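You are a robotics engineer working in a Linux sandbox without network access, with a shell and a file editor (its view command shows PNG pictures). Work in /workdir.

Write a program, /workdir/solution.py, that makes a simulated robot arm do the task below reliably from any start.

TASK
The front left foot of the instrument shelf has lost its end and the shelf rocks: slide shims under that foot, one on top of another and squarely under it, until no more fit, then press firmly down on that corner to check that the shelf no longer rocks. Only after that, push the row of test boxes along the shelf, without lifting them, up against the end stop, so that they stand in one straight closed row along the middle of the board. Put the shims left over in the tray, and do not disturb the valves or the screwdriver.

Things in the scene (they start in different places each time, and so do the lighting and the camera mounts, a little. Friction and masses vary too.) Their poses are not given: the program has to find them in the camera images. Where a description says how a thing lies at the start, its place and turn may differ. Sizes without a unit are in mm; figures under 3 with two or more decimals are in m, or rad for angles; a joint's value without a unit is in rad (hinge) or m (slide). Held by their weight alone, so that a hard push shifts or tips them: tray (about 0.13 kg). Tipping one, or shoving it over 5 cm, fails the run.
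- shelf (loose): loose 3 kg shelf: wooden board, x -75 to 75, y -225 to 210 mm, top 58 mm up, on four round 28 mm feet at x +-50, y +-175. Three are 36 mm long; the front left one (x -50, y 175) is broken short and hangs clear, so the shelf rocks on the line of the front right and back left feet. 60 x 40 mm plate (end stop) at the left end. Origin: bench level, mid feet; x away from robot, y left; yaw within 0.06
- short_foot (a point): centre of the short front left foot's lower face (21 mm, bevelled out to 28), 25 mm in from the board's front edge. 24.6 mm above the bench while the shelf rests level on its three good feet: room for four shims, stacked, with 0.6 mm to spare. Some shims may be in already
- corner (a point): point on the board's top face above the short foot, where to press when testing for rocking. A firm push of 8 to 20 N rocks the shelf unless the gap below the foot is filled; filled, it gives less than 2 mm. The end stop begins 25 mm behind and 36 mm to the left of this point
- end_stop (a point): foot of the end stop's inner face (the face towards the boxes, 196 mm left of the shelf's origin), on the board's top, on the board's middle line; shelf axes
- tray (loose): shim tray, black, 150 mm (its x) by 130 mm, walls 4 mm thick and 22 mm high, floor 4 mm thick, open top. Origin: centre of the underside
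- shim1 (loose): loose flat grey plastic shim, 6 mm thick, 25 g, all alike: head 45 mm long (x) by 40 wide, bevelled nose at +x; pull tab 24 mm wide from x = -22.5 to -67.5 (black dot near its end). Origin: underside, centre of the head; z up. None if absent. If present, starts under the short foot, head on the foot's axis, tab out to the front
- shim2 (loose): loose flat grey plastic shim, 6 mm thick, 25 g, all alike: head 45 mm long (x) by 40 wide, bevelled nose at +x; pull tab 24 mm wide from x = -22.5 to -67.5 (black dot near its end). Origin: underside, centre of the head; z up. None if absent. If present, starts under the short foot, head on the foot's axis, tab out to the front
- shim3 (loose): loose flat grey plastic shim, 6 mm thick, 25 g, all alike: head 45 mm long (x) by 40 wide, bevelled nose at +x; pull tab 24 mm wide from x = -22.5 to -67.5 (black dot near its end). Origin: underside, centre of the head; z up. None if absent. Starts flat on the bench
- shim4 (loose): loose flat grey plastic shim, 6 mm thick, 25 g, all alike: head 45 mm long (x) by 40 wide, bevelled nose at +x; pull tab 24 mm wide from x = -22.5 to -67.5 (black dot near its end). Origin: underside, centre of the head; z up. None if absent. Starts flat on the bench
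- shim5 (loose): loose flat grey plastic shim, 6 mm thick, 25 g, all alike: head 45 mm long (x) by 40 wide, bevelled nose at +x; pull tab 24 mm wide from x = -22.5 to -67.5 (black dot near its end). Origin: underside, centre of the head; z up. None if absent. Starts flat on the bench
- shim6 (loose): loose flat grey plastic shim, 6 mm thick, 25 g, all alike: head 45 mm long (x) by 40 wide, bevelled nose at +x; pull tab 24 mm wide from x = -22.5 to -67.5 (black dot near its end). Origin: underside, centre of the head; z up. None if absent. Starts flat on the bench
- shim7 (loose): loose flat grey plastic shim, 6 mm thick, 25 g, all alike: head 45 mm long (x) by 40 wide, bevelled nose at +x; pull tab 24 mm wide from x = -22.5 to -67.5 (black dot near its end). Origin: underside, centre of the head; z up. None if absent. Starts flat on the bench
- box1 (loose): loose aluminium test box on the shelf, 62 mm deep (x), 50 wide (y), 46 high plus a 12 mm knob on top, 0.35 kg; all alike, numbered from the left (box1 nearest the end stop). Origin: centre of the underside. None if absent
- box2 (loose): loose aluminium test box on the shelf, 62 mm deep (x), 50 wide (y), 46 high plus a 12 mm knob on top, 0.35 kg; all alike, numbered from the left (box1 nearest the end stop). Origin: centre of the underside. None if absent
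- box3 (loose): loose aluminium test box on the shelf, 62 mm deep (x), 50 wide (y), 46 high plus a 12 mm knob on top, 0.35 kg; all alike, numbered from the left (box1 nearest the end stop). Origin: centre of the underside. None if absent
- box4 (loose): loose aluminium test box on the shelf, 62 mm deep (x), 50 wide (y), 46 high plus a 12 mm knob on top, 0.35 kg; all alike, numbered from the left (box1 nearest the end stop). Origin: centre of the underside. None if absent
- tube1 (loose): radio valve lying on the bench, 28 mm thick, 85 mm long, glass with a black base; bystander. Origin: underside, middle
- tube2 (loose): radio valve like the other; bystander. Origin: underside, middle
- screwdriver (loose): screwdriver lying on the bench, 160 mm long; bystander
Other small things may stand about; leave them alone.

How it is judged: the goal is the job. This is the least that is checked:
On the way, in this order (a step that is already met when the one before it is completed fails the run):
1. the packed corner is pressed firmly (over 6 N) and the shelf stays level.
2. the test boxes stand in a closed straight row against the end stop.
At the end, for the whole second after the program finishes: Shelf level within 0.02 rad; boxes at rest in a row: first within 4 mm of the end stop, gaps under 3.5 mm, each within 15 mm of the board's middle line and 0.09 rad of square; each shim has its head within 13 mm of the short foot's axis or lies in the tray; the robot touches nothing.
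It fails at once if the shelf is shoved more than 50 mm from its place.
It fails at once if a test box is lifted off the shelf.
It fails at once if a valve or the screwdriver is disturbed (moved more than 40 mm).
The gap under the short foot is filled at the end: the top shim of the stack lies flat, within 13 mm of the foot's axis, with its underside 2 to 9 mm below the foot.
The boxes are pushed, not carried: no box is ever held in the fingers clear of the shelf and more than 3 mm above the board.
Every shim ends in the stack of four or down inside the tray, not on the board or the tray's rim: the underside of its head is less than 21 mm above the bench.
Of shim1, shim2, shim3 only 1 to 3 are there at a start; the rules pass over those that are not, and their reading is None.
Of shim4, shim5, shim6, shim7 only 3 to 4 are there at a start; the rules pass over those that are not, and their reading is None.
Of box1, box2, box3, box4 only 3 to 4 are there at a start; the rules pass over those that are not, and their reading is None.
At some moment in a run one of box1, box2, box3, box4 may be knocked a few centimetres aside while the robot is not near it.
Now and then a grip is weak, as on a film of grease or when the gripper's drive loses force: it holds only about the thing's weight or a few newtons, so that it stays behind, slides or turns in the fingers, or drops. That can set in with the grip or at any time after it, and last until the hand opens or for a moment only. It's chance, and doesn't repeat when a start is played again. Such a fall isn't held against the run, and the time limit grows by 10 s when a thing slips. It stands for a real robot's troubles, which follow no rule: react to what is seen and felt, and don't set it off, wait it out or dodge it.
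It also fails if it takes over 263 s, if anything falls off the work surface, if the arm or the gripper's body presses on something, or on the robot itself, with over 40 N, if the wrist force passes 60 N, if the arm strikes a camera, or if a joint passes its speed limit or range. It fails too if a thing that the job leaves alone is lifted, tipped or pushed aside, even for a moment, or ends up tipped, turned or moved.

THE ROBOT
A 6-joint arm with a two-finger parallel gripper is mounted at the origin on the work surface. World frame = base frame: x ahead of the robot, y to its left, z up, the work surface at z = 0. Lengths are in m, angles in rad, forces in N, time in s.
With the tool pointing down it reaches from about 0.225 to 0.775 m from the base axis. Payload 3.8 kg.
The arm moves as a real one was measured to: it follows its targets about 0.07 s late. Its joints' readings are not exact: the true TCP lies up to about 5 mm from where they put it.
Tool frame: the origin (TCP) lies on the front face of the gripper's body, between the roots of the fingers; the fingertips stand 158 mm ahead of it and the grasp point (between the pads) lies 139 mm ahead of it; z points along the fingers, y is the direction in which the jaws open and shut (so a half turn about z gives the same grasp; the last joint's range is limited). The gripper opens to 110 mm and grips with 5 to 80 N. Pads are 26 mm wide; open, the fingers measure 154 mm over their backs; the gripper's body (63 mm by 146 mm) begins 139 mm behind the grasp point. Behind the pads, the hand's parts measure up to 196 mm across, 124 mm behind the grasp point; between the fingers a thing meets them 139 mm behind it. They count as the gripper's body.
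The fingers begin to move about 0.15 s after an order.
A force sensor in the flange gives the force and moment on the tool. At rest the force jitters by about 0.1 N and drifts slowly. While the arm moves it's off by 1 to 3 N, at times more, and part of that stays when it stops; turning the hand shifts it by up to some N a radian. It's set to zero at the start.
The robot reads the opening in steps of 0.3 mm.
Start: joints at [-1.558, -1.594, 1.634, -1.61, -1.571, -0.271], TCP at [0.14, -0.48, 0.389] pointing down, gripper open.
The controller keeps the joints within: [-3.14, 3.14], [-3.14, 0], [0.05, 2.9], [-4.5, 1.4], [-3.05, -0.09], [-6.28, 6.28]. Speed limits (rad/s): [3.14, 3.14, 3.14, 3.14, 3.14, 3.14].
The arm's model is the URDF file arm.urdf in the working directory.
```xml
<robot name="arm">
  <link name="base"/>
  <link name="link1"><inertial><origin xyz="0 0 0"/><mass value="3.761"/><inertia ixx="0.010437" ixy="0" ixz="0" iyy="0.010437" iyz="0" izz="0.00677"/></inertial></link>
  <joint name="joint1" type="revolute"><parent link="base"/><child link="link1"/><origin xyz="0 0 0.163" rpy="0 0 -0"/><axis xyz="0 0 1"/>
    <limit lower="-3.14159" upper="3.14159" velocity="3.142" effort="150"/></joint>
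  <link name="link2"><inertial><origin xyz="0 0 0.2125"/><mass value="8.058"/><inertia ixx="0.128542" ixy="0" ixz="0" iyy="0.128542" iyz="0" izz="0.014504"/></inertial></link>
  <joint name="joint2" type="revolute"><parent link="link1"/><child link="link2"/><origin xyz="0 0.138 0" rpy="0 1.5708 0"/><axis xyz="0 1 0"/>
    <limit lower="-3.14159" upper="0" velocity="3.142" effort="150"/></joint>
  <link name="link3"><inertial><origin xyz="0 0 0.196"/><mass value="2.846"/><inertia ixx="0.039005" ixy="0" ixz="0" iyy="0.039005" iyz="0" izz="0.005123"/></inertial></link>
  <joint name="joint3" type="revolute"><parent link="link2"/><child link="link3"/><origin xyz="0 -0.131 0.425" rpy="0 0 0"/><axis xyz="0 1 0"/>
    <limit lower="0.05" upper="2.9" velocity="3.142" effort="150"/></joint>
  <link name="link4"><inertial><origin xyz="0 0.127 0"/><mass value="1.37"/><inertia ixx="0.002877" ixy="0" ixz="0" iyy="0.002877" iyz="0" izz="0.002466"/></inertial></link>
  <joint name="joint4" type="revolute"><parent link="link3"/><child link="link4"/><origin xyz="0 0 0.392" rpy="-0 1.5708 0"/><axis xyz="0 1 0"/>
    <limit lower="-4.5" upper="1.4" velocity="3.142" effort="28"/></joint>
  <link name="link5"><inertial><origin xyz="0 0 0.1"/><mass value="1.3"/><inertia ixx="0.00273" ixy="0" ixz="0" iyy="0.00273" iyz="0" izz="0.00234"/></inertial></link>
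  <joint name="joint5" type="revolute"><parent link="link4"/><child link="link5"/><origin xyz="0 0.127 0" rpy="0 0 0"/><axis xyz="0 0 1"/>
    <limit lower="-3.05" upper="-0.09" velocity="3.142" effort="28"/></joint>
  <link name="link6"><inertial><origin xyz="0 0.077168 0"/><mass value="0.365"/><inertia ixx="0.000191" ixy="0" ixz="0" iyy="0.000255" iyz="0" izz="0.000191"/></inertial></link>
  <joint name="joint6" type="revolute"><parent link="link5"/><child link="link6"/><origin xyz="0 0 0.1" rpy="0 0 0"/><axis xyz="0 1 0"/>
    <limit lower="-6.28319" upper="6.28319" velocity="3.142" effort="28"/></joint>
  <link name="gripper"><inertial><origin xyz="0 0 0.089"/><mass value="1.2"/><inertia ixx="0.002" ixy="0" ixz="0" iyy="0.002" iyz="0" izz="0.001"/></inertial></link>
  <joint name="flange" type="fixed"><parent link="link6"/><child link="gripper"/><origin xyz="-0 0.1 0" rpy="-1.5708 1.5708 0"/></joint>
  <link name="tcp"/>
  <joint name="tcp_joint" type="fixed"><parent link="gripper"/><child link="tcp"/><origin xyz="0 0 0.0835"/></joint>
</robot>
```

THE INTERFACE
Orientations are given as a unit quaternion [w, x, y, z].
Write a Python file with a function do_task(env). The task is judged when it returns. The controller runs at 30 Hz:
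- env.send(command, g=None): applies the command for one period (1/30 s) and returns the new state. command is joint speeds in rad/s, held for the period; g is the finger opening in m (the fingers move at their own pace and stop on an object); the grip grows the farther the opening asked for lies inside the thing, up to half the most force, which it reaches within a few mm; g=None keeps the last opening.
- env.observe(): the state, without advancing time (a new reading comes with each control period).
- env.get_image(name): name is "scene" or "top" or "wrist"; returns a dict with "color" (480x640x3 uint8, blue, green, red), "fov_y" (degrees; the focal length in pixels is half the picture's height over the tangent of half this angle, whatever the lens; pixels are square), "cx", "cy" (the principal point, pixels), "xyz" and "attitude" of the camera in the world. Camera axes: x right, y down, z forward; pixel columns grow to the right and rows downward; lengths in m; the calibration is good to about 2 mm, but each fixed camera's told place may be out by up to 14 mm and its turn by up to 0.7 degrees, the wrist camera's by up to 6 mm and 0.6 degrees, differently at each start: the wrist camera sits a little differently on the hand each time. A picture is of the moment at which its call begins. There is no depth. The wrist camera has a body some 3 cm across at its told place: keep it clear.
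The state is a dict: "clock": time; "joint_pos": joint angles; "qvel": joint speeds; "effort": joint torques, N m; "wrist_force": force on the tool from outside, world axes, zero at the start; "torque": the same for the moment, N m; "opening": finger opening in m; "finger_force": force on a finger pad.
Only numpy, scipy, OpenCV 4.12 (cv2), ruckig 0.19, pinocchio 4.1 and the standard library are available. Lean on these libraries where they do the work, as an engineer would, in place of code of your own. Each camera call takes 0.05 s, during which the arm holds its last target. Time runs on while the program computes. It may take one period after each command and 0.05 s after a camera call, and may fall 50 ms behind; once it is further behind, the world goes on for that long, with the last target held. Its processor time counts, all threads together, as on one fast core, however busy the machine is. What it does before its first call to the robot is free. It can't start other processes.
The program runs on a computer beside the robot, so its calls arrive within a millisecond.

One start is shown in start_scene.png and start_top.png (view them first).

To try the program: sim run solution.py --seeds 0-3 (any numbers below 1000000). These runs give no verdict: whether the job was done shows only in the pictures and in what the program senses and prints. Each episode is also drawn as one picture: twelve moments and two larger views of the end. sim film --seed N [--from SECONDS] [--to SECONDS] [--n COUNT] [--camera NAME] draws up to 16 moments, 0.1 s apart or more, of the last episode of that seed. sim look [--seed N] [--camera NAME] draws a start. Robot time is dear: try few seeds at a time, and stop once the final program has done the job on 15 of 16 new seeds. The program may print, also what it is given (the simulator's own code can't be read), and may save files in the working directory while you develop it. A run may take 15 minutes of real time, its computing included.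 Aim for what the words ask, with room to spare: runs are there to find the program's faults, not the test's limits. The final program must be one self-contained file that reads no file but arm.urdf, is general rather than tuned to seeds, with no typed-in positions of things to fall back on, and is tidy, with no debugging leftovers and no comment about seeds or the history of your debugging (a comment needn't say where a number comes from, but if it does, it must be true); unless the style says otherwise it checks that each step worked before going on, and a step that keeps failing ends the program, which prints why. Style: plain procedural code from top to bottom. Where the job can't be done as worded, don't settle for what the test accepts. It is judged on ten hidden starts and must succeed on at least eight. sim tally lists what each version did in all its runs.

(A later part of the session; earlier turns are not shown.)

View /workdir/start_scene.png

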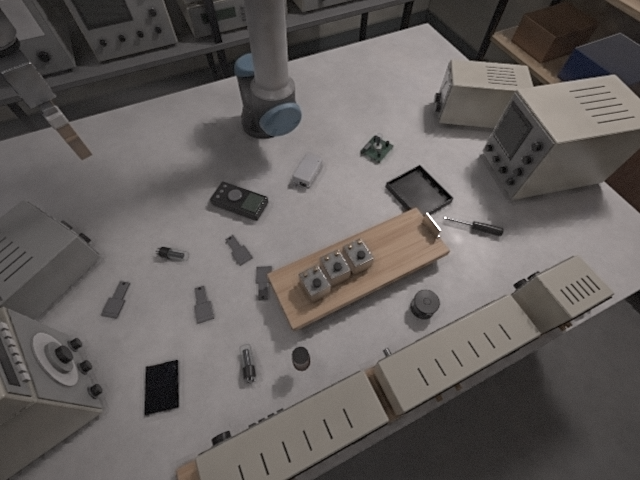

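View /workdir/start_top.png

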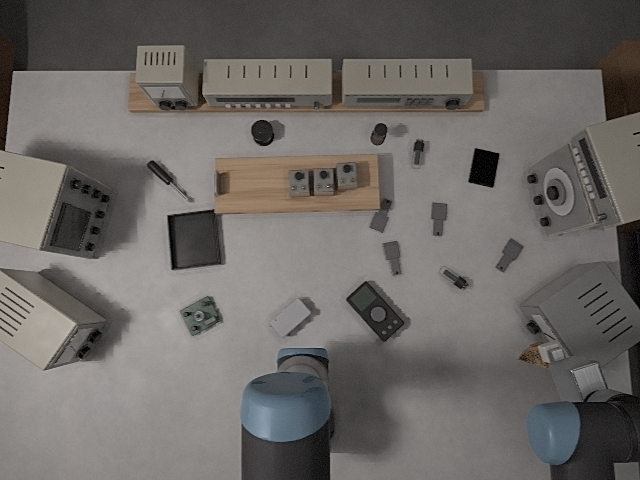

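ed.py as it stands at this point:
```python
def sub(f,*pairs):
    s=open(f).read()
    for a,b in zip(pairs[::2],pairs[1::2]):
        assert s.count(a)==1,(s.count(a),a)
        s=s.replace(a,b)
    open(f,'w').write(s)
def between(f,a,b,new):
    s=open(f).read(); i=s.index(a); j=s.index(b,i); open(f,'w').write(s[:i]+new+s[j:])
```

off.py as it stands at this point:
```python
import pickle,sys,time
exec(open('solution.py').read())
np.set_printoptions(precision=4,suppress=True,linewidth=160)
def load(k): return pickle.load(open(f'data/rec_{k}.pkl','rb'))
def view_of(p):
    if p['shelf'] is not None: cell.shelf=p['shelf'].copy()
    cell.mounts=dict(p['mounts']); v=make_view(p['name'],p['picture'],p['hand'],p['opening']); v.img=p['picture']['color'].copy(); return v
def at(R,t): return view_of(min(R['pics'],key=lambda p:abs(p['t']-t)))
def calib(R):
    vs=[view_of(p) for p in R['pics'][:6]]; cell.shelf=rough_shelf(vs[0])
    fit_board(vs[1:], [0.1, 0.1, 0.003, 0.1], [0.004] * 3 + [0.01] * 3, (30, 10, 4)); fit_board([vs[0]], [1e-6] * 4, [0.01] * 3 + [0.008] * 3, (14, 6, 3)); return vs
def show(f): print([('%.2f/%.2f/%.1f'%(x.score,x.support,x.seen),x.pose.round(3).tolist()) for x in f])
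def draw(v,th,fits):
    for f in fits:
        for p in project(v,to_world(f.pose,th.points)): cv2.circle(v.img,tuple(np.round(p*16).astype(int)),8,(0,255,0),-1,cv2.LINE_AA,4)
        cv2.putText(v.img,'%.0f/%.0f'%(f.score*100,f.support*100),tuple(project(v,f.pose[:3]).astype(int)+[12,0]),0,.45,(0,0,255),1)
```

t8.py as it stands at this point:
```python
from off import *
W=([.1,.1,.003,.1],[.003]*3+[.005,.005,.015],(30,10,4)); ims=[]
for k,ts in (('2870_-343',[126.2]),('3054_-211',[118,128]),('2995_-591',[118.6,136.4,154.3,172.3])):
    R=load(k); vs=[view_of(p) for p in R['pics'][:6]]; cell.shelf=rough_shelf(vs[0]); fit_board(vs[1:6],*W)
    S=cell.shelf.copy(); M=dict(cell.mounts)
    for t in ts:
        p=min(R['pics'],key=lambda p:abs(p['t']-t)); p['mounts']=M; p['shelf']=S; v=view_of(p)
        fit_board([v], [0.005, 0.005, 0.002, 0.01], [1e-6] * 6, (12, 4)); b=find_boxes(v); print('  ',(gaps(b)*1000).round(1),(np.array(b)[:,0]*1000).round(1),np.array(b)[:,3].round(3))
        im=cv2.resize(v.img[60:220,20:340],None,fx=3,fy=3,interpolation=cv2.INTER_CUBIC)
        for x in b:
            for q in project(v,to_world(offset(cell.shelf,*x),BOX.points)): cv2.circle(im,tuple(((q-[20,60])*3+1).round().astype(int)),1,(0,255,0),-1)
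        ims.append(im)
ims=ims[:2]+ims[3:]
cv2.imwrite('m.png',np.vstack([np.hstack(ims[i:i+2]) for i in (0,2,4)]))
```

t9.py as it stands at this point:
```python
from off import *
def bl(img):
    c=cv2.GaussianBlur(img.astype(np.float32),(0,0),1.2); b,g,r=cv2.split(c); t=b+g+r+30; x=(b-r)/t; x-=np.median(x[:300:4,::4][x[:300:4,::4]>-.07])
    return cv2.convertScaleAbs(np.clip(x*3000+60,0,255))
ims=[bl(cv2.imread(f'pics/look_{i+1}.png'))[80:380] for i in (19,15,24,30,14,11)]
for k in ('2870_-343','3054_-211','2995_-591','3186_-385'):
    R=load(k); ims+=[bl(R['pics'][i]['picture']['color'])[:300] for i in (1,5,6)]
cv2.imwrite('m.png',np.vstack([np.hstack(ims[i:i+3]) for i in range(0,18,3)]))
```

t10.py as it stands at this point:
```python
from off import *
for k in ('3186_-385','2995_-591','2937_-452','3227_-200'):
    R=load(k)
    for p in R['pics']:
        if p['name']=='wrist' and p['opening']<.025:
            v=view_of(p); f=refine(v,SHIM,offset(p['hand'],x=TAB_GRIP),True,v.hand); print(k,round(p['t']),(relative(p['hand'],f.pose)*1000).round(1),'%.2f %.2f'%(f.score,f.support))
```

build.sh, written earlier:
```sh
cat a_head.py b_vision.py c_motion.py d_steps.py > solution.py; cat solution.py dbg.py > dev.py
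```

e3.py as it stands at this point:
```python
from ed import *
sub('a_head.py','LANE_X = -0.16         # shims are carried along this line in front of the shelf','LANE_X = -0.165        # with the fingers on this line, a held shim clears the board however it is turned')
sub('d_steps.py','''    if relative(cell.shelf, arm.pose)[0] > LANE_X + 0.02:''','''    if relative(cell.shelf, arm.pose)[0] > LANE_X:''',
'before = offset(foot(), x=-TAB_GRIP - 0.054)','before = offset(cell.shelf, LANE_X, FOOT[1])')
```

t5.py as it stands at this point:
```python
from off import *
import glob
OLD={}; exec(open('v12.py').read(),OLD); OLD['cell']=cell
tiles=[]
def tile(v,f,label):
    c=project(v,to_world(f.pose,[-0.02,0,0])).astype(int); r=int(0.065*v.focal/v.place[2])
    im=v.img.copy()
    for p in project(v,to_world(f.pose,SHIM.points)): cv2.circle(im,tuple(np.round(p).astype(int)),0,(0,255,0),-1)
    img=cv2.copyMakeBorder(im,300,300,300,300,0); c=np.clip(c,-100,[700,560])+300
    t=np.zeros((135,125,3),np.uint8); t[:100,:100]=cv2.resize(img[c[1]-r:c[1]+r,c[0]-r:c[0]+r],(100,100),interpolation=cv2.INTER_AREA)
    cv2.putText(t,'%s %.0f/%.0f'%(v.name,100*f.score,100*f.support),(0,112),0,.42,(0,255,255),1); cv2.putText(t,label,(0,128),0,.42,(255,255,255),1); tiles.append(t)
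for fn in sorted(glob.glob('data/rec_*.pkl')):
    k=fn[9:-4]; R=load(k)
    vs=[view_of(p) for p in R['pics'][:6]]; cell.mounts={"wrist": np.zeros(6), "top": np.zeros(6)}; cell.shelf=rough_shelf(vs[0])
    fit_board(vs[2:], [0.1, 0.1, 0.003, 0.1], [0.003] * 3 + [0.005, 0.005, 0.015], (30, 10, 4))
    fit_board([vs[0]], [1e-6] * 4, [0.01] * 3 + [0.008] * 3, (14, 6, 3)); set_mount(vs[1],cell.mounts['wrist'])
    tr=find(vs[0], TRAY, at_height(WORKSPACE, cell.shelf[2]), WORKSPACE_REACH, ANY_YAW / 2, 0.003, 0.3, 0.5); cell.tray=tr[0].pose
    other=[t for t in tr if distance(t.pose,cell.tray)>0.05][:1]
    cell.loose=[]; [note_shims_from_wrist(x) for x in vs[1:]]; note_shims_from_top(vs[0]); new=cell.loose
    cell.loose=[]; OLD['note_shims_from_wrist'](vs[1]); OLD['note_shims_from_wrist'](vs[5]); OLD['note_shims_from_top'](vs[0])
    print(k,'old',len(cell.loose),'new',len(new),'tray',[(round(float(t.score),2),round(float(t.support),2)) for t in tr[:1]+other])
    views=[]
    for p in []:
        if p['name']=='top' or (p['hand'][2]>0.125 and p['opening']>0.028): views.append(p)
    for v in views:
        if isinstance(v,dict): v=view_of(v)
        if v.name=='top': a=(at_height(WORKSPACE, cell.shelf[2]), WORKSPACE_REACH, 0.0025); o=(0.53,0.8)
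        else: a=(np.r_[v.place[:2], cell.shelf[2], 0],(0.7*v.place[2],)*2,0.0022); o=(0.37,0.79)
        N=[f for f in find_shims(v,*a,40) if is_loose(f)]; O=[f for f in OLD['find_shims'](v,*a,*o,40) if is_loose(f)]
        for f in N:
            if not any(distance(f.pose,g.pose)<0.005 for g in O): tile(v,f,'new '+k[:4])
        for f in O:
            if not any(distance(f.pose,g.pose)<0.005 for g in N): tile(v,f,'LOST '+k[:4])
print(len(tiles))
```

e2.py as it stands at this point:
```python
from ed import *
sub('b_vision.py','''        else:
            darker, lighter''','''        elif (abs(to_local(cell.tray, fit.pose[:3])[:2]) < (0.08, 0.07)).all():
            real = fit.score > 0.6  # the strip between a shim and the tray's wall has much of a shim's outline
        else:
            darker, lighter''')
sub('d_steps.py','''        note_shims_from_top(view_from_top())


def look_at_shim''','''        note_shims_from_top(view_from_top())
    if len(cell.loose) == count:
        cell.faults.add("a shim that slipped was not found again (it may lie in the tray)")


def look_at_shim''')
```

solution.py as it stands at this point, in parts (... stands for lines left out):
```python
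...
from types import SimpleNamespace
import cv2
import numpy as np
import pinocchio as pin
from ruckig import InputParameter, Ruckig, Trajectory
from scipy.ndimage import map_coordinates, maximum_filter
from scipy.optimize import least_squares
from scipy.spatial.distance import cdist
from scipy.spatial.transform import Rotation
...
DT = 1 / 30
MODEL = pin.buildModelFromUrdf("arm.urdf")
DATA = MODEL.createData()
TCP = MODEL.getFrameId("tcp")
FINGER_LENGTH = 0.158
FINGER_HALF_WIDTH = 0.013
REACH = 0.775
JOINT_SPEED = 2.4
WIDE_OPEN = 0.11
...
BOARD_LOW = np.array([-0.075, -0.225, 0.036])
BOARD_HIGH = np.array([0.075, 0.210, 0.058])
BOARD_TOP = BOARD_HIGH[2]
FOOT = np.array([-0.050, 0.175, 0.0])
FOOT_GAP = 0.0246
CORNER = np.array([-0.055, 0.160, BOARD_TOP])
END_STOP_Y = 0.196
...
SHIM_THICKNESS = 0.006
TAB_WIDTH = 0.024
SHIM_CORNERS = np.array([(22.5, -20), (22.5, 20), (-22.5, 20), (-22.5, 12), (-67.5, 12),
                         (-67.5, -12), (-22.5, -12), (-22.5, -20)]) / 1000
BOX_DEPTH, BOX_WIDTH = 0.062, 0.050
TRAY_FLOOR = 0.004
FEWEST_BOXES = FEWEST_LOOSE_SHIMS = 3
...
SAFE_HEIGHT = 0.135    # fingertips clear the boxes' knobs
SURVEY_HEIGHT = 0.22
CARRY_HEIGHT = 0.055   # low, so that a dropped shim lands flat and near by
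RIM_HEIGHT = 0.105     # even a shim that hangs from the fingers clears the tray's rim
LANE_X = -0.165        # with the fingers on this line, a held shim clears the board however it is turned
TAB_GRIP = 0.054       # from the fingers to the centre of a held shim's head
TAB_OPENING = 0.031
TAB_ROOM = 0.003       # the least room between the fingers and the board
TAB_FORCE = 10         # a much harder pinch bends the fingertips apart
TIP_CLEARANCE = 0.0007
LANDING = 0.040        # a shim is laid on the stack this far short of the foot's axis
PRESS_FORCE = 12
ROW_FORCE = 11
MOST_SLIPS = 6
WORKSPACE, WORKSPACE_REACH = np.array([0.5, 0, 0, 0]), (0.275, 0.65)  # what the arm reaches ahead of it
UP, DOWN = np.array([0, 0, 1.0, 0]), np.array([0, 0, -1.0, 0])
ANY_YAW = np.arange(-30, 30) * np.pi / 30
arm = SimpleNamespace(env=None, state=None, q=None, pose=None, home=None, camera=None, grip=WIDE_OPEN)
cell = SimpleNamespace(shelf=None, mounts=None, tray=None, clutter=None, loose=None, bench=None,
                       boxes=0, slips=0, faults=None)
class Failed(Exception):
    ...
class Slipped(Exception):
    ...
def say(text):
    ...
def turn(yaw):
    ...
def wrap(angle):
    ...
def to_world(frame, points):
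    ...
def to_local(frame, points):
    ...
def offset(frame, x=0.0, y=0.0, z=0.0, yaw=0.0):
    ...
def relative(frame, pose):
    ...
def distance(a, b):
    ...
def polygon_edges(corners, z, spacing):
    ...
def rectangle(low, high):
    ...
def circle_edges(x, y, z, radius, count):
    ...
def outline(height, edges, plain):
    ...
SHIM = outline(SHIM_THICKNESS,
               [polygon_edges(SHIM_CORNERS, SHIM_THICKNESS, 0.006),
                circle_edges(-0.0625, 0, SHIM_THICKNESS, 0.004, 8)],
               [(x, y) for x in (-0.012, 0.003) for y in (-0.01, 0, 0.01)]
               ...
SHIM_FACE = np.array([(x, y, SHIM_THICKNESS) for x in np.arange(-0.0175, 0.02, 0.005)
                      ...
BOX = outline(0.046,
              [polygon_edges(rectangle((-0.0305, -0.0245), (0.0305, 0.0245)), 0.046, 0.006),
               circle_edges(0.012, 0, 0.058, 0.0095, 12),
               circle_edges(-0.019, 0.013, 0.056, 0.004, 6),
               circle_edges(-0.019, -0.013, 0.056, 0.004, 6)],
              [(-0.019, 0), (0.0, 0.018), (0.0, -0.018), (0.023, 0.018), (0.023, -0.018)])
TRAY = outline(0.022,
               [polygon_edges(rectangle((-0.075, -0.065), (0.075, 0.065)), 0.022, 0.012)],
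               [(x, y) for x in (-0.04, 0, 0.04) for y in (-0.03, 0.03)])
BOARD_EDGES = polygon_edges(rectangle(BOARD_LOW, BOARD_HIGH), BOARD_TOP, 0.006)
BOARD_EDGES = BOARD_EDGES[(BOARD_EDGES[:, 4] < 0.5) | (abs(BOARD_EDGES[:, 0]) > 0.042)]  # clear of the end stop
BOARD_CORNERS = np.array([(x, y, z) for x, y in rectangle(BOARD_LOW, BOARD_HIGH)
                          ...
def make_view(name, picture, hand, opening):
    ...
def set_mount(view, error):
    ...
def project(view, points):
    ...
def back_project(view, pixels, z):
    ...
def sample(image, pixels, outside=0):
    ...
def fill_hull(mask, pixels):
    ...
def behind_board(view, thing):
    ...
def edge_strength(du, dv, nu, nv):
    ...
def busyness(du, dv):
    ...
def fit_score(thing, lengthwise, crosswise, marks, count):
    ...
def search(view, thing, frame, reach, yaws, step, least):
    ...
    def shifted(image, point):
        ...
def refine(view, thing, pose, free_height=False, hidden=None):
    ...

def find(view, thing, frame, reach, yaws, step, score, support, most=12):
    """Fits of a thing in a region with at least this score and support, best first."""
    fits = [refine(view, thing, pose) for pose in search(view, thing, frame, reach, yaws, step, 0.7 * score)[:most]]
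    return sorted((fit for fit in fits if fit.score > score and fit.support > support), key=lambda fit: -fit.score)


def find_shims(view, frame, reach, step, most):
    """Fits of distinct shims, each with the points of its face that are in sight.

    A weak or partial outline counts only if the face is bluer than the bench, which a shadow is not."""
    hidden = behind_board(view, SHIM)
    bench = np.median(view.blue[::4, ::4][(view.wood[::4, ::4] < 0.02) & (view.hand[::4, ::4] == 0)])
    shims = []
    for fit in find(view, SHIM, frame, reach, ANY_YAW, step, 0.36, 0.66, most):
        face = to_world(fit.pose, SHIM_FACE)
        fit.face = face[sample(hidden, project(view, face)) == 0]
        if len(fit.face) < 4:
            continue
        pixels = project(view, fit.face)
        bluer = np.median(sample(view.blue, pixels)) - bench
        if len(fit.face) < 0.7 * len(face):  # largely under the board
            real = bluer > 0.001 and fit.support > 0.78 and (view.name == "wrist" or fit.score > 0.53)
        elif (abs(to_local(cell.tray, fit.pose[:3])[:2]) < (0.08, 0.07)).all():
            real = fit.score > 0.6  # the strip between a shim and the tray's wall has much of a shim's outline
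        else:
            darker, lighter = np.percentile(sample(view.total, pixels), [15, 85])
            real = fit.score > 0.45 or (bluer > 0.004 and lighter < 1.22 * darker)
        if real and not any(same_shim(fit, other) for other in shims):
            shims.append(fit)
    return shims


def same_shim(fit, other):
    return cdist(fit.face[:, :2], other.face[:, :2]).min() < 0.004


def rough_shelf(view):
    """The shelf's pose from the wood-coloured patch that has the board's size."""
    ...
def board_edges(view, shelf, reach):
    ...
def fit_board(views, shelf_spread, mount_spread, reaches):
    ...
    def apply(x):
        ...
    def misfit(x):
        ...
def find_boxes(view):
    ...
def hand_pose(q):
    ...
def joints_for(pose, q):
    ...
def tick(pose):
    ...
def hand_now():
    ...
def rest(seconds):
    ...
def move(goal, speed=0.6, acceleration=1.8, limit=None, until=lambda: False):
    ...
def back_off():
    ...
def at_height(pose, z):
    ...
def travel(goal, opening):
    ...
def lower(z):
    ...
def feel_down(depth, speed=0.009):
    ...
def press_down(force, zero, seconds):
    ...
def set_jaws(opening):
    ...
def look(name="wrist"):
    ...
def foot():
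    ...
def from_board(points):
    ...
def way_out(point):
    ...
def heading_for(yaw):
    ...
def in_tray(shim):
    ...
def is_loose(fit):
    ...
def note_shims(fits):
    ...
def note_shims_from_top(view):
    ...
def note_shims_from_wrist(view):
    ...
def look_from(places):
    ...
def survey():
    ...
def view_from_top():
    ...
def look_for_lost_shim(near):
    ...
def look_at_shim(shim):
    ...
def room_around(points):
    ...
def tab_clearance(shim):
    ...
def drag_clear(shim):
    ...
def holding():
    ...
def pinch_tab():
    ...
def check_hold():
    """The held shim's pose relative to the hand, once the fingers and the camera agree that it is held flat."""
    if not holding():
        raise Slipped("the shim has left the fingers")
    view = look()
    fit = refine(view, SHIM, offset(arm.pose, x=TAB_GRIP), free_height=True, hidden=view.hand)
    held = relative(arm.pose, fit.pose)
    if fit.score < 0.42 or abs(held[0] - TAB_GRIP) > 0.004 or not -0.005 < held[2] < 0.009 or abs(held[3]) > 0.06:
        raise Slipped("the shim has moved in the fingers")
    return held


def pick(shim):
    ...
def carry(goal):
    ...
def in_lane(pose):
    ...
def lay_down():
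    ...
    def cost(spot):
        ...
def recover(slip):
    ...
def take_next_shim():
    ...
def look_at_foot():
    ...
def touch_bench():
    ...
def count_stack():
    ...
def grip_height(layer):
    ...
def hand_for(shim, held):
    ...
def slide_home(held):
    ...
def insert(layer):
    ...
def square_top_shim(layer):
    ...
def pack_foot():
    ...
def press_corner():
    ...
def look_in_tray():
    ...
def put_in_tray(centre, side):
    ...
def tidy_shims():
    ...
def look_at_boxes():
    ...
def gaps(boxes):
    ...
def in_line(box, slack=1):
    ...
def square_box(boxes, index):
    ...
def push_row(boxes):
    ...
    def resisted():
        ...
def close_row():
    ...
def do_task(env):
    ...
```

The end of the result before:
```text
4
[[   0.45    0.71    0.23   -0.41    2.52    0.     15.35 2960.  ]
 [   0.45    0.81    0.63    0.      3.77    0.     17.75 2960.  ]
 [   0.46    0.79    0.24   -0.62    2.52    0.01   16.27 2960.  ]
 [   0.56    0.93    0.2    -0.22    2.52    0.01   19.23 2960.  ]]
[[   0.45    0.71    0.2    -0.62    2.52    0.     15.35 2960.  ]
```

```bash
cd /workdir && python3 -c "
from ed import *
sub('d_steps.py','if fit.score < 0.42 or','if fit.score < 0.37 or')" && sh build.sh && awk 'length>120' solution.py; sim run solution.py --seeds 304,400-403 2>&1 | grep -v "is in, \|no more fit" | cut -c1-200
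```

```text
seed 304: ran (115.61 s, 3.38 s of it while the program computed)
  peaks (forces smoothed over 0.04 s; joint_speed as a share of its limit): {'wrist_N': 12.6, 'joint_speed': 0.76}
  printed:
    [  6.7 s] found the shelf, the tray, 4 boxes and 3 loose shims
    [ 16.8 s] shims under the foot at the start: 1
    [ 30.6 s] shim 2 lies 7 mm off, turned 0.10 rad: gripping it again
    [ 71.5 s] shim 4 lies 5 mm off, turned 0.09 rad: gripping it again
    [ 76.1 s] shim 4 lies 5 mm off, turned -0.09 rad: gripping it again
    [ 87.5 s] pressed the corner with 11.5 N: it gave 1.3 mm
    [ 92.1 s] 4 boxes: gaps up to 129.6 mm, up to 4.2 mm off the middle line and 0.07 rad off square
    [114.2 s] 4 boxes: gaps up to 0.9 mm, up to 1.9 mm off the middle line and 0.02 rad off square
    [114.2 s] done
seed 400: ran (124.72 s, 3.48 s of it while the program computed)
  peaks (forces smoothed over 0.04 s; joint_speed as a share of its limit): {'wrist_N': 13.79, 'joint_speed': 0.76}
  printed:
    [  6.7 s] found the shelf, the tray, 3 boxes and 4 loose shims
    [ 16.9 s] shims under the foot at the start: 1
    [ 73.7 s] pressed the corner with 11.8 N: it gave 1.4 mm
    [ 94.4 s] a spare shim is in the tray
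    [ 99.2 s] 3 boxes: gaps up to 124.3 mm, up to 29.4 mm off the middle line and 0.03 rad off square
    [123.3 s] 3 boxes: gaps up to 1.4 mm, up to 2.3 mm off the middle line and 0.01 rad off square
    [123.3 s] done
seed 401: ran (102.95 s, 3.03 s of it while the program computed)
  peaks (forces smoothed over 0.04 s; joint_speed as a share of its limit): {'wrist_N': 12.79, 'joint_speed': 0.76}
  printed:
    [  6.6 s] found the shelf, the tray, 4 boxes and 3 loose shims
    [ 16.9 s] shims under the foot at the start: 1
    [ 75.4 s] pressed the corner with 11.8 N: it gave 1.2 mm
    [ 79.6 s] 4 boxes: gaps up to 123.9 mm, up to 6.9 mm off the middle line and 0.03 rad off square
    [101.5 s] 4 boxes: gaps up to 0.9 mm, up to 1.4 mm off the middle line and 0.02 rad off square
    [101.5 s] done
seed 402: ran (126.97 s, 4.14 s of it while the program computed)
  peaks (forces smoothed over 0.04 s; joint_speed as a share of its limit): {'wrist_N': 12.83, 'joint_speed': 0.76}
  printed:
    [  6.6 s] found the shelf, the tray, 4 boxes and 5 loose shims
    [ 16.3 s] shims under the foot at the start: 2
    [ 59.0 s] pressed the corner with 11.5 N: it gave 1.3 mm
    [ 76.2 s] a spare shim is in the tray
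    [ 94.4 s] a spare shim is in the tray
    [103.5 s] 4 boxes: gaps up to 129.1 mm, up to 8.7 mm off the middle line and 0.07 rad off square
    [125.5 s] 4 boxes: gaps up to 1.6 mm, up to 1.3 mm off the middle line and 0.01 rad off square
    [125.5 s] done
seed 403: ran (141.53 s, 3.8 s of it while the program computed)
  peaks (forces smoothed over 0.04 s; joint_speed as a share of its limit): {'wrist_N': 13.01, 'joint_speed': 0.76}
  printed:
    [  6.8 s] found the shelf, the tray, 3 boxes and 5 loose shims
    [ 17.0 s] shims under the foot at the start: 1
    [ 72.9 s] pressed the corner with 11.4 N: it gave 1.3 mm
    [ 92.7 s] a spare shim is in the tray
    [ 94.4 s] a shim's tab is too near the board to grip: dragging the shim out
    [116.2 s] a spare shim is in the tray
    [121.1 s] 3 boxes: gaps up to 154.5 mm, up to 12.3 mm off the middle line and 0.02 rad off square
    [140.1 s] 3 boxes: gaps up to 0.5 mm, up to 2.9 mm off the middle line and 0.02 rad off square
    [140.1 s] done
seed 304 drawn, picture: /workdir/pics/film_58_304.png
seed 400 drawn, picture: /workdir/pics/film_58_400.png
seed 401 drawn, picture: /workdir/pics/film_58_401.png
seed 402 drawn, picture: /workdir/pics/film_58_402.png
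seed 403 drawn, picture: /workdir/pics/film_58_403.png
5 run
```

View /workdir/pics/film_58_402.png

```bash
cd /workdir && sim film --seed 402 --from 94 --to 100 --n 12 --camera wrist; sim look --seed 402 --camera top
```

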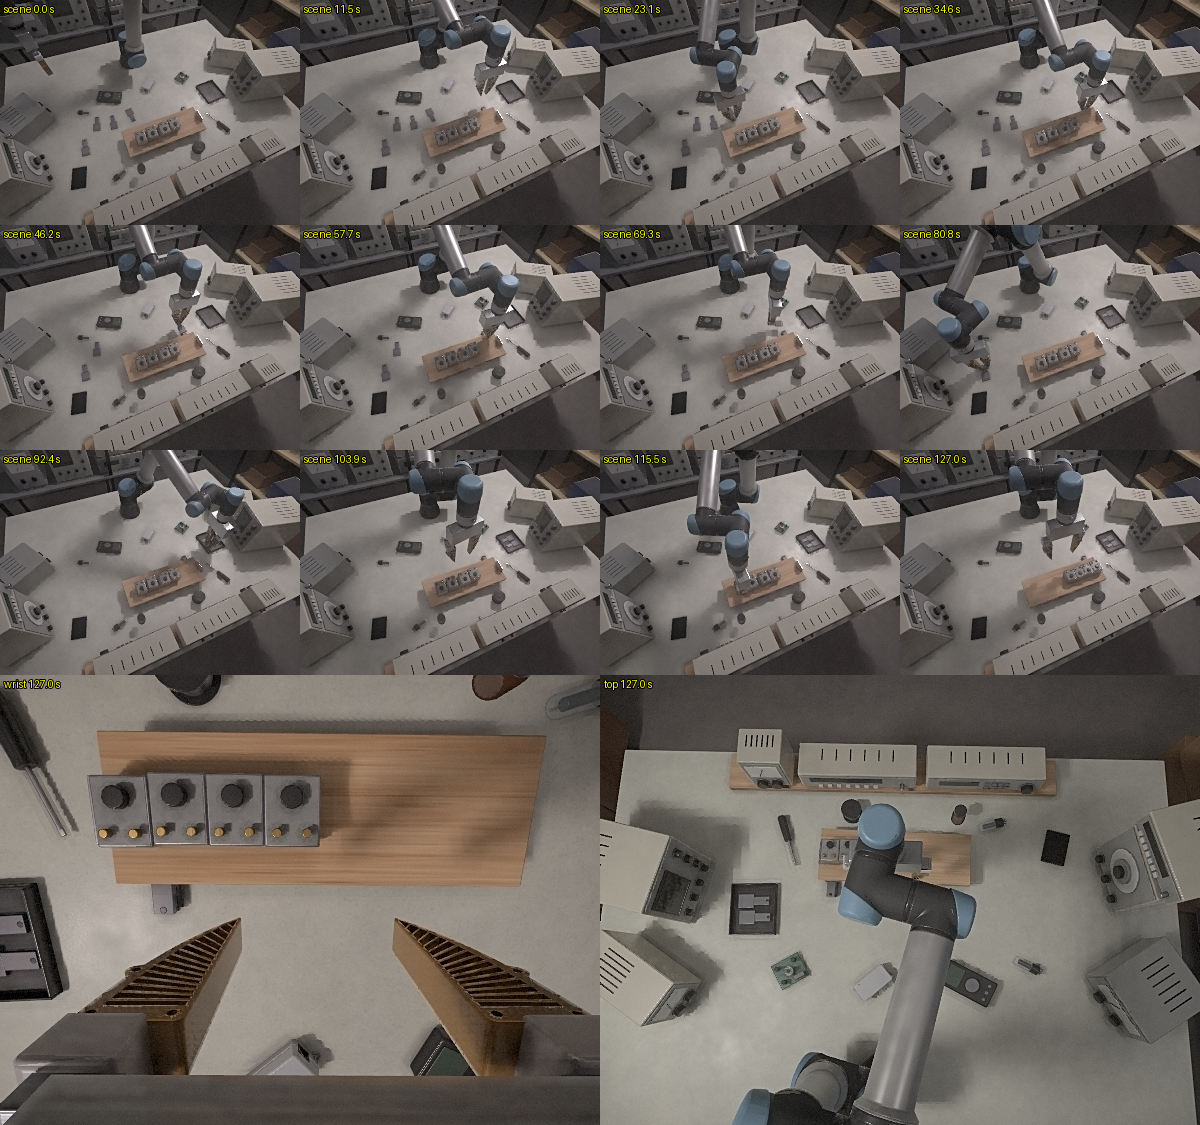

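```text
picture: /workdir/pics/part_5_402.png
picture: /workdir/pics/look_42.png
```

View /workdir/pics/part_5_402.png

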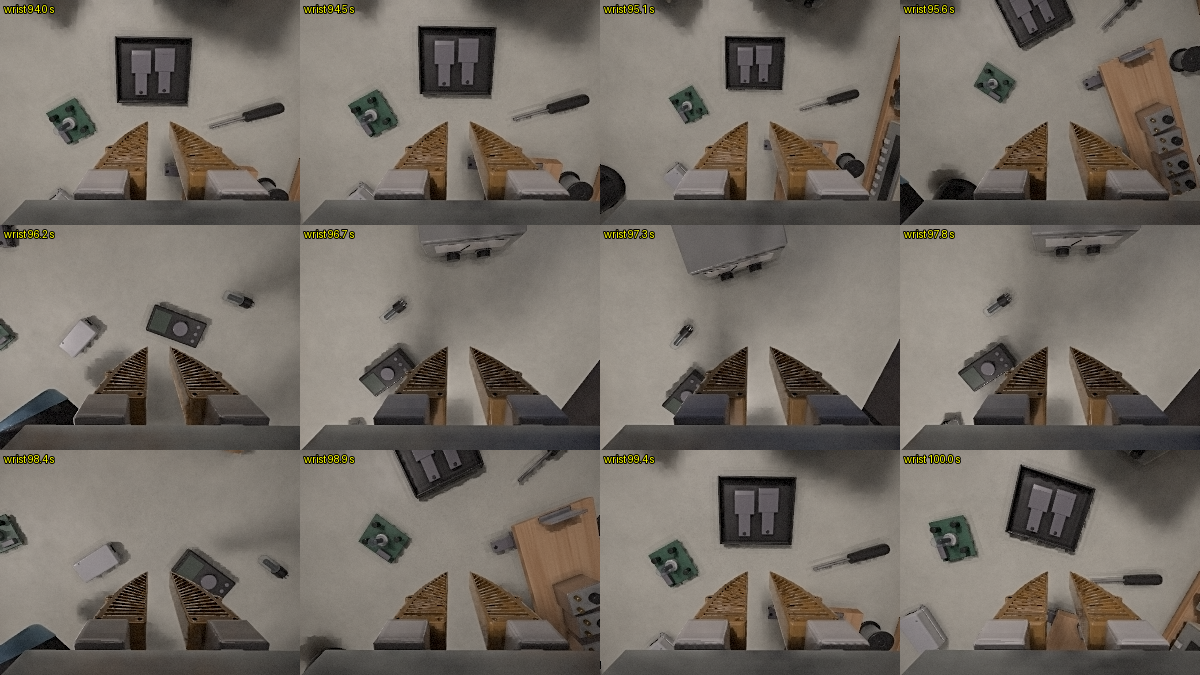

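```bash
cd /workdir && cat dev.py > sv.py && cat >> sv.py <<'E'

def pack_foot():
    for f in cell.loose: print(f.pose.round(3).tolist(), round(f.score,2), round(f.support,2), len(f.face))
    print(cell.shelf,cell.tray)
    f=min(cell.loose,key=lambda f:-f.pose[1]); print(look_at_shim(f.pose))
    raise Failed("survey only")
E
sim run sv.py --seeds 402 2>&1 | cut -c1-200
```

```text
seed 402: ran (12.47 s, 2.76 s of it while the program computed)
  peaks (forces smoothed over 0.04 s; joint_speed as a share of its limit): {'wrist_N': 2.88, 'joint_speed': 0.76}
  printed:
    [  6.6 s] found the shelf, the tray, 4 boxes and 5 loose shims
    [0.414, -0.14, -0.005, -3.07] 0.71 0.96 88
    [0.466, -0.253, -0.005, -0.105] 0.58 0.89 88
    [0.441, -0.346, -0.005, -0.231] 0.57 0.89 88
    [0.558, -0.432, -0.005, -0.071] 0.55 0.8 88
    [0.699, 0.317, -0.005, -2.674] 0.46 0.79 88
    [ 0.62114087 -0.00245698 -0.00457613 -0.02233322] [ 0.46508112  0.39612169 -0.00457613  0.02398595]
    None
    [ 11.0 s] stopped: survey only
    rec 2958_-313
seed 402 drawn, picture: /workdir/pics/film_59_402.png
1 run
```

```bash
cd /workdir && cat > t8.py <<'E'
from off import *
import glob
R=load('2958_-313'); p=R['pics'][-1]; v=view_of(p); top=view_of({**R['pics'][0],'shelf':p['shelf'],'mounts':p['mounts']})
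def feats(v,f):
    bench = np.median(v.blue[::4, ::4][(v.wood[::4, ::4] < 0.02) & (v.hand[::4, ::4] == 0)])
    px=project(v,to_world(f.pose,SHIM_FACE)); d,l=np.percentile(sample(v.total,px),[15,85])
    return '%.2f/%.2f blue %.3f even %.2f'%(f.score,f.support,np.median(sample(v.blue,px))-bench,l/max(d,1))
for w in (top,v):
    fs=find(w,SHIM,np.r_[0.71,0.325,cell.shelf[2],0],(0.07,0.07),ANY_YAW,0.0015,0.15,0.3,16)[:4]
    print(w.name,[feats(w,f) for f in fs]); draw(w,SHIM,fs[:1])
cv2.imwrite('m.png',np.hstack([top.img,v.img]))
# the screwdriver and other clutter as seen from the wrist in all recordings
best=[]
for fn in sorted(glob.glob('data/rec_*.pkl')):
    R=load(fn[9:-4])
    for p in R['pics'][6:]:
        if p['name']=='wrist' and p['hand'][2]>0.125 and p['hand'][1]>0.15:
            w=view_of(p); fs=find(w,SHIM,np.r_[0.68,0.36,cell.shelf[2],0],(0.09,0.1),ANY_YAW,0.0015,0.15,0.3,8)
            fs=[f for f in fs if from_board(to_world(f.pose,SHIM_FACE)).min()>0 and f.pose[0]>0.6]
            if fs: best.append((fs[0].score,feats(w,fs[0]),fs[0].pose.round(2).tolist()))
print(len(best)); [print(b[1:]) for b in sorted(best,reverse=True)[:6]]
E
python3 t8.py
```

View /workdir/m.png

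```text
top ['0.46/0.77 blue -0.004 even 1.58', '0.44/0.77 blue -0.003 even 1.74', '0.26/0.70 blue -0.003 even 1.73', '0.26/0.34 blue -0.001 even 2.49']
wrist ['0.38/0.73 blue 0.004 even 2.31', '0.33/0.62 blue 0.005 even 2.86', '0.25/0.38 blue 0.002 even 1.21', '0.23/0.38 blue 0.001 even 1.15']
53
('0.54/0.68 blue -0.000 even 1.85', [0.61, 0.26, -0.01, -1.65])
('0.54/0.71 blue 0.001 even 1.21', [0.61, 0.34, -0.0, -1.61])
('0.52/0.71 blue 0.001 even 1.31', [0.6, 0.34, -0.0, -1.63])
('0.50/0.64 blue -0.000 even 1.82', [0.61, 0.26, -0.01, -1.66])
('0.50/0.75 blue 0.001 even 2.18', [0.6, 0.34, -0.0, -1.62])
('0.44/0.71 blue 0.007 even 1.40', [0.62, 0.27, -0.0, -1.5])
```

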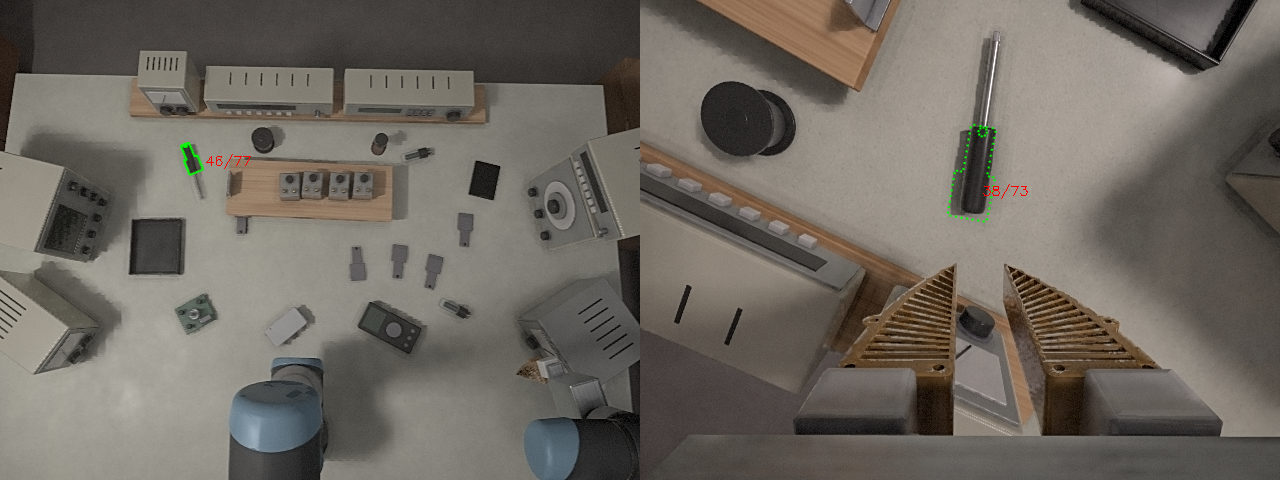

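```bash
cd /workdir && cat > t9.py <<'E'
from off import *
import glob
rows=[]
for fn in sorted(glob.glob('data/rec_*.pkl')):
    k=fn[9:-4]; R=load(k)
    vs=[view_of(p) for p in R['pics'][:6]]; cell.mounts={"wrist": np.zeros(6), "top": np.zeros(6)}; cell.shelf=rough_shelf(vs[0])
    fit_board(vs[2:], [0.1, 0.1, 0.003, 0.1], [0.003] * 3 + [0.005, 0.005, 0.015], (30, 10, 4))
    fit_board([vs[0]], [1e-6] * 4, [0.01] * 3 + [0.008] * 3, (14, 6, 3)); set_mount(vs[1],cell.mounts['wrist'])
    cell.tray=find(vs[0], TRAY, at_height(WORKSPACE, cell.shelf[2]), WORKSPACE_REACH, ANY_YAW / 2, 0.003, 0.55, 0.8)[0].pose
    for v in vs+[p for p in R['pics'][6:] if p['name']=='top' or (p['hand'][2]>0.125 and p['opening']>0.028)]:
        if isinstance(v,dict): v=view_of(v)
        if v.name=='top': frame,reach,step=at_height(WORKSPACE, cell.shelf[2]), WORKSPACE_REACH, 0.0025
        else: frame,reach,step=np.r_[v.place[:2], cell.shelf[2], 0],(0.7*v.place[2],)*2,0.0022
        hidden=behind_board(v,SHIM); got=[]
        bench = np.median(v.blue[::4, ::4][(v.wood[::4, ::4] < 0.02) & (v.hand[::4, ::4] == 0)])
        for f in find(v,SHIM,frame,reach,ANY_YAW,step,0.36,0.66,40):
            face=to_world(f.pose,SHIM_FACE); f.face=face[sample(hidden,project(v,face))==0]
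            if len(f.face)<0.7*len(face) or not is_loose(f) or any(same_shim(f,o) for o in got): continue
            if (abs(to_local(cell.tray, f.pose[:3])[:2]) < (0.08, 0.07)).all(): continue
            got.append(f); px=project(v,f.face); px=px[sample(v.hand,px,1)==0]
            if len(px)<4: continue
            d,l=np.percentile(sample(v.total,px),[15,85])
            c=project(v,to_world(f.pose,[-0.02,0,0])).astype(int); r=int(0.065*v.focal/v.place[2])
            img=cv2.copyMakeBorder(v.img,300,300,300,300,0); c=np.clip(c,-100,[700,560])+300
            rows.append(dict(name=v.name,score=f.score,support=f.support,blue=np.median(sample(v.blue,px))-bench,even=l/d,crop=cv2.resize(img[c[1]-r:c[1]+r,c[0]-r:c[0]+r],(100,100))))
pickle.dump(rows,open('cands.pkl','wb'))
print(len(rows))
sel=[r for r in rows if (r['score']>0.42 and (r['blue']<0.006 or r['even']>1.45)) or (r['score']<=0.45 and r['blue']>0.002 and r['even']<1.45)]
sel.sort(key=lambda r:-r['score']); print(len(sel)); tiles=[]
for r in sel[:126]:
    t=np.zeros((135,125,3),np.uint8); t[:100,:100]=r['crop']
    cv2.putText(t,'%s %.0f/%.0f'%(r['name'],100*r['score'],100*r['support']),(0,112),0,.42,(0,255,255),1)
    cv2.putText(t,'b%.0f e%.2f'%(1000*r['blue'],r['even']),(0,128),0,.42,(255,255,255),1); tiles.append(t)
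while len(tiles)%14: tiles.append(tiles[0]*0)
cv2.imwrite('m.png',np.vstack([np.hstack(tiles[i:i+14]) for i in range(0,len(tiles),14)]))
E
python3 t9.py
```

View /workdir/m.png

```text
416
67
```

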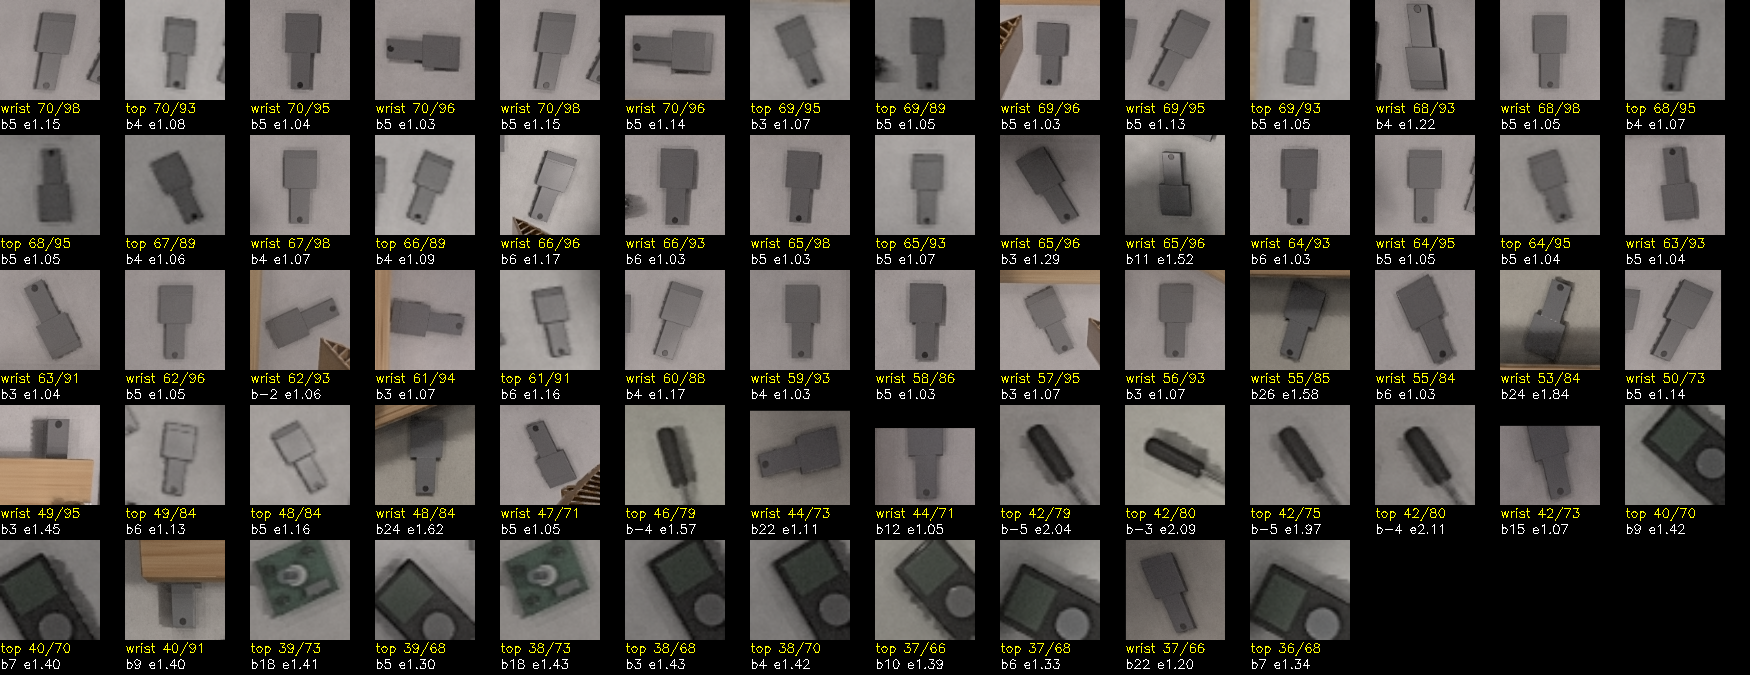

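```bash
cd /workdir && cp solution.py v15.py && cat > e4.py <<'E'
from ed import *
s=open('b_vision.py').read()
a=s.index('def find_shims('); b=s.index('def same_shim(')
new='''def is_shim(view, fit):
    """Whether a fit is a shim, as opposed to a shadow or a thing of like outline.

    Unless the outline is clear and whole, the face must be even and a little bluer than the bench."""
    pixels = project(view, fit.face)
    pixels = pixels[sample(view.hand, pixels, 1) == 0]
    if len(pixels) < 4:
        return False
    bench = np.median(view.blue[::4, ::4][(view.wood[::4, ::4] < 0.02) & (view.hand[::4, ::4] == 0)])
    bluer = np.median(sample(view.blue, pixels)) - bench
    darker, lighter = np.percentile(sample(view.total, pixels), [15, 85])
    if len(fit.face) < 0.7 * len(SHIM_FACE):  # largely under the board
        return bluer > 0.001 and fit.support > 0.78 and (view.name == "wrist" or fit.score > 0.53)
    if (abs(to_local(cell.tray, fit.pose[:3])[:2]) < (0.08, 0.07)).all():
        return fit.score > 0.6  # the strip between a shim and the tray's wall has much of a shim's outline
    return fit.score > 0.55 or (bluer > 0.003 and lighter / darker < (1.9 if fit.score > 0.46 else 1.22))


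def find_shims(view, frame, reach, step, most):
    """Fits of distinct shims, each with the points of its face that the board does not hide."""
    hidden = behind_board(view, SHIM)
    shims = []
    for fit in find(view, SHIM, frame, reach, ANY_YAW, step, 0.36, 0.66, most):
        face = to_world(fit.pose, SHIM_FACE)
        fit.face = face[sample(hidden, project(view, face)) == 0]
        if is_shim(view, fit) and not any(same_shim(fit, other) for other in shims):
            shims.append(fit)
    return shims


'''
open('b_vision.py','w').write(s[:a]+new+s[b:])
E
python3 e4.py; sh build.sh; cat > t10.py <<'E'
from off import *
import glob
for fn in sorted(glob.glob('data/rec_*.pkl')):
    k=fn[9:-4]; R=load(k)
    vs=[view_of(p) for p in R['pics'][:6]]; cell.mounts={"wrist": np.zeros(6), "top": np.zeros(6)}; cell.shelf=rough_shelf(vs[0])
    fit_board(vs[2:], [0.1, 0.1, 0.003, 0.1], [0.003] * 3 + [0.005, 0.005, 0.015], (30, 10, 4))
    fit_board([vs[0]], [1e-6] * 4, [0.01] * 3 + [0.008] * 3, (14, 6, 3)); set_mount(vs[1],cell.mounts['wrist'])
    cell.tray=find(vs[0], TRAY, at_height(WORKSPACE, cell.shelf[2]), WORKSPACE_REACH, ANY_YAW / 2, 0.003, 0.55, 0.8)[0].pose
    for i,v in enumerate(vs+[p for p in R['pics'][6:] if p['name']=='top' or (p['hand'][2]>0.125 and p['opening']>0.028)]):
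        if isinstance(v,dict): v=view_of(v)
        hidden=behind_board(v,SHIM)
        for f in find(v,SHIM,offset(foot(),x=-0.04),(0.07,0.07),ANY_YAW,0.0022,0.33,0.62,12):
            face=to_world(f.pose,SHIM_FACE); f.face=face[sample(hidden,project(v,face))==0]
            if len(f.face)>=4 and is_loose(f):
                print(k,i,v.name,relative(foot(),f.pose).round(3),'%.2f/%.2f'%(f.score,f.support),len(f.face),bool(f.score>.36 and f.support>.66 and is_shim(v,f)), relative(foot(),np.r_[f.face.mean(0),0])[:2].round(3))
E
python3 t10.py > t10.txt; wc -l t10.txt; grep True t10.txt; grep False t10.txt | head -30
```

```text
62 t10.txt
2961_-597 9 wrist [-0.072 -0.064  0.    -0.01 ] 0.66/0.95 88 True [-0.082 -0.062]
2961_-597 10 wrist [-0.072 -0.064  0.    -0.008] 0.66/0.96 88 True [-0.083 -0.062]
2961_-597 14 wrist [-0.103 -0.064  0.     0.   ] 0.66/0.96 88 True [-0.114 -0.062]
2961_-597 15 wrist [-0.103 -0.064  0.     0.   ] 0.66/0.95 88 True [-0.114 -0.063]
3011_-250 9 wrist [-0.057 -0.034  0.     0.029] 0.64/0.93 88 True [-0.068 -0.033]
3011_-250 10 wrist [-0.056 -0.034  0.     0.017] 0.64/0.93 88 True [-0.067 -0.032]
3011_-250 11 wrist [-0.057 -0.005  0.    -0.219] 0.68/0.96 88 True [-0.068 -0.001]
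3011_-250 12 wrist [-0.058 -0.006  0.    -0.235] 0.70/0.96 88 True [-0.068 -0.001]
3054_-211 11 wrist [-0.049 -0.01   0.    -3.099] 0.48/0.95 59 True [-0.05  -0.012]
3054_-211 12 wrist [-0.047 -0.004  0.    -3.125] 0.49/0.95 64 True [-0.047 -0.006]
3054_-211 21 wrist [-0.048 -0.012  0.    -3.125] 0.43/0.95 56 True [-0.05  -0.015]
3065_-293 7 wrist [-0.071 -0.062  0.    -0.448] 0.64/0.89 88 True [-0.08  -0.056]
3065_-293 8 wrist [-0.071 -0.062  0.    -0.444] 0.67/0.95 88 True [-0.08  -0.056]
3092_-414 8 wrist [-0.045 -0.003  0.    -3.095] 0.38/0.83 64 True [-0.045 -0.006]
2870_-343 0 top [-0.043 -0.006  0.    -3.049] 0.40/0.89 50 False [-0.047 -0.008]
2870_-343 5 wrist [-0.047 -0.007  0.     3.105] 0.35/0.75 67 False [-0.046 -0.009]
2958_-313 0 top [-0.046 -0.003  0.     3.131] 0.38/0.84 56 False [-0.048 -0.006]
2961_-597 15 wrist [-0.045  0.013  0.     3.133] 0.41/0.92 67 False [-0.044  0.01 ]
2961_-597 15 wrist [-0.045 -0.003  0.     3.133] 0.38/0.88 67 False [-0.044 -0.005]
2995_-591 12 wrist [-0.043  0.014  0.     3.098] 0.35/0.86 64 False [-0.043  0.012]
3006_-262 6 wrist [-0.043  0.007  0.    -3.122] 0.33/0.79 64 False [-0.043  0.004]
3006_-262 13 wrist [-0.034 -0.044  0.    -1.515] 0.35/0.70 24 False [-0.045 -0.031]
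3006_-262 14 wrist [-0.008 -0.058  0.    -0.826] 0.34/0.74 7 False [-0.045 -0.022]
3011_-250 9 wrist [-0.014 -0.036  0.    -1.586] 0.41/0.79 16 False [-0.027 -0.036]
3011_-250 10 wrist [-0.013 -0.036  0.    -1.537] 0.41/0.71 8 False [-0.028 -0.036]
3011_-250 19 wrist [-0.03   0.07   0.     0.061] 0.37/0.67 69 False [-0.045  0.074]
3011_-250 21 top [-0.045 -0.004  0.    -2.991] 0.46/0.95 52 False [-0.048 -0.006]
3036_-544 0 top [-0.021 -0.05   0.    -1.526] 0.38/0.83 12 False [-0.035 -0.047]
3036_-544 4 wrist [-0.009 -0.034  0.    -0.542] 0.39/0.73 13 False [-0.052 -0.009]
3036_-544 6 wrist [-0.003 -0.068  0.    -1.161] 0.36/0.75 7 False [-0.027 -0.028]
3036_-544 18 top [-0.019 -0.033  0.    -1.596] 0.46/0.78 8 False [-0.034 -0.033]
3036_-544 18 top [-0.018 -0.077  0.    -1.351] 0.46/0.76 13 False [-0.034 -0.055]
3036_-544 20 top [-0.018 -0.077  0.    -1.351] 0.44/0.76 13 False [-0.034 -0.055]
3036_-544 20 top [-0.019 -0.033  0.    -1.596] 0.44/0.72 8 False [-0.034 -0.033]
3054_-211 6 wrist [-0.011 -0.055  0.    -1.449] 0.37/0.70 19 False [-0.024 -0.04 ]
3054_-211 12 wrist [-0.048  0.011  0.    -3.108] 0.36/0.82 64 False [-0.048  0.008]
3054_-211 13 wrist [-0.048  0.003  0.    -3.097] 0.36/0.82 64 False [-0.048  0.001]
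3054_-211 14 wrist [-0.008 -0.024  0.    -0.181] 0.37/0.72 17 False [-0.053 -0.016]
3054_-211 18 top [-0.001 -0.026  0.    -0.209] 0.39/0.84 16 False [-0.047 -0.017]
3054_-211 18 top [-0.043 -0.005  0.     3.13 ] 0.39/0.95 48 False [-0.048 -0.007]
3054_-211 23 top [-0.043 -0.005  0.     3.106] 0.41/0.95 48 False [-0.048 -0.007]
3054_-211 25 wrist [-0.047 -0.009  0.    -3.082] 0.33/0.91 56 False [-0.05  -0.012]
3054_-211 27 top [-0.044 -0.006  0.     3.06 ] 0.41/0.95 48 False [-0.049 -0.008]
3054_-211 29 wrist [-0.048 -0.012  0.     3.133] 0.34/0.86 56 False [-0.05  -0.015]
```

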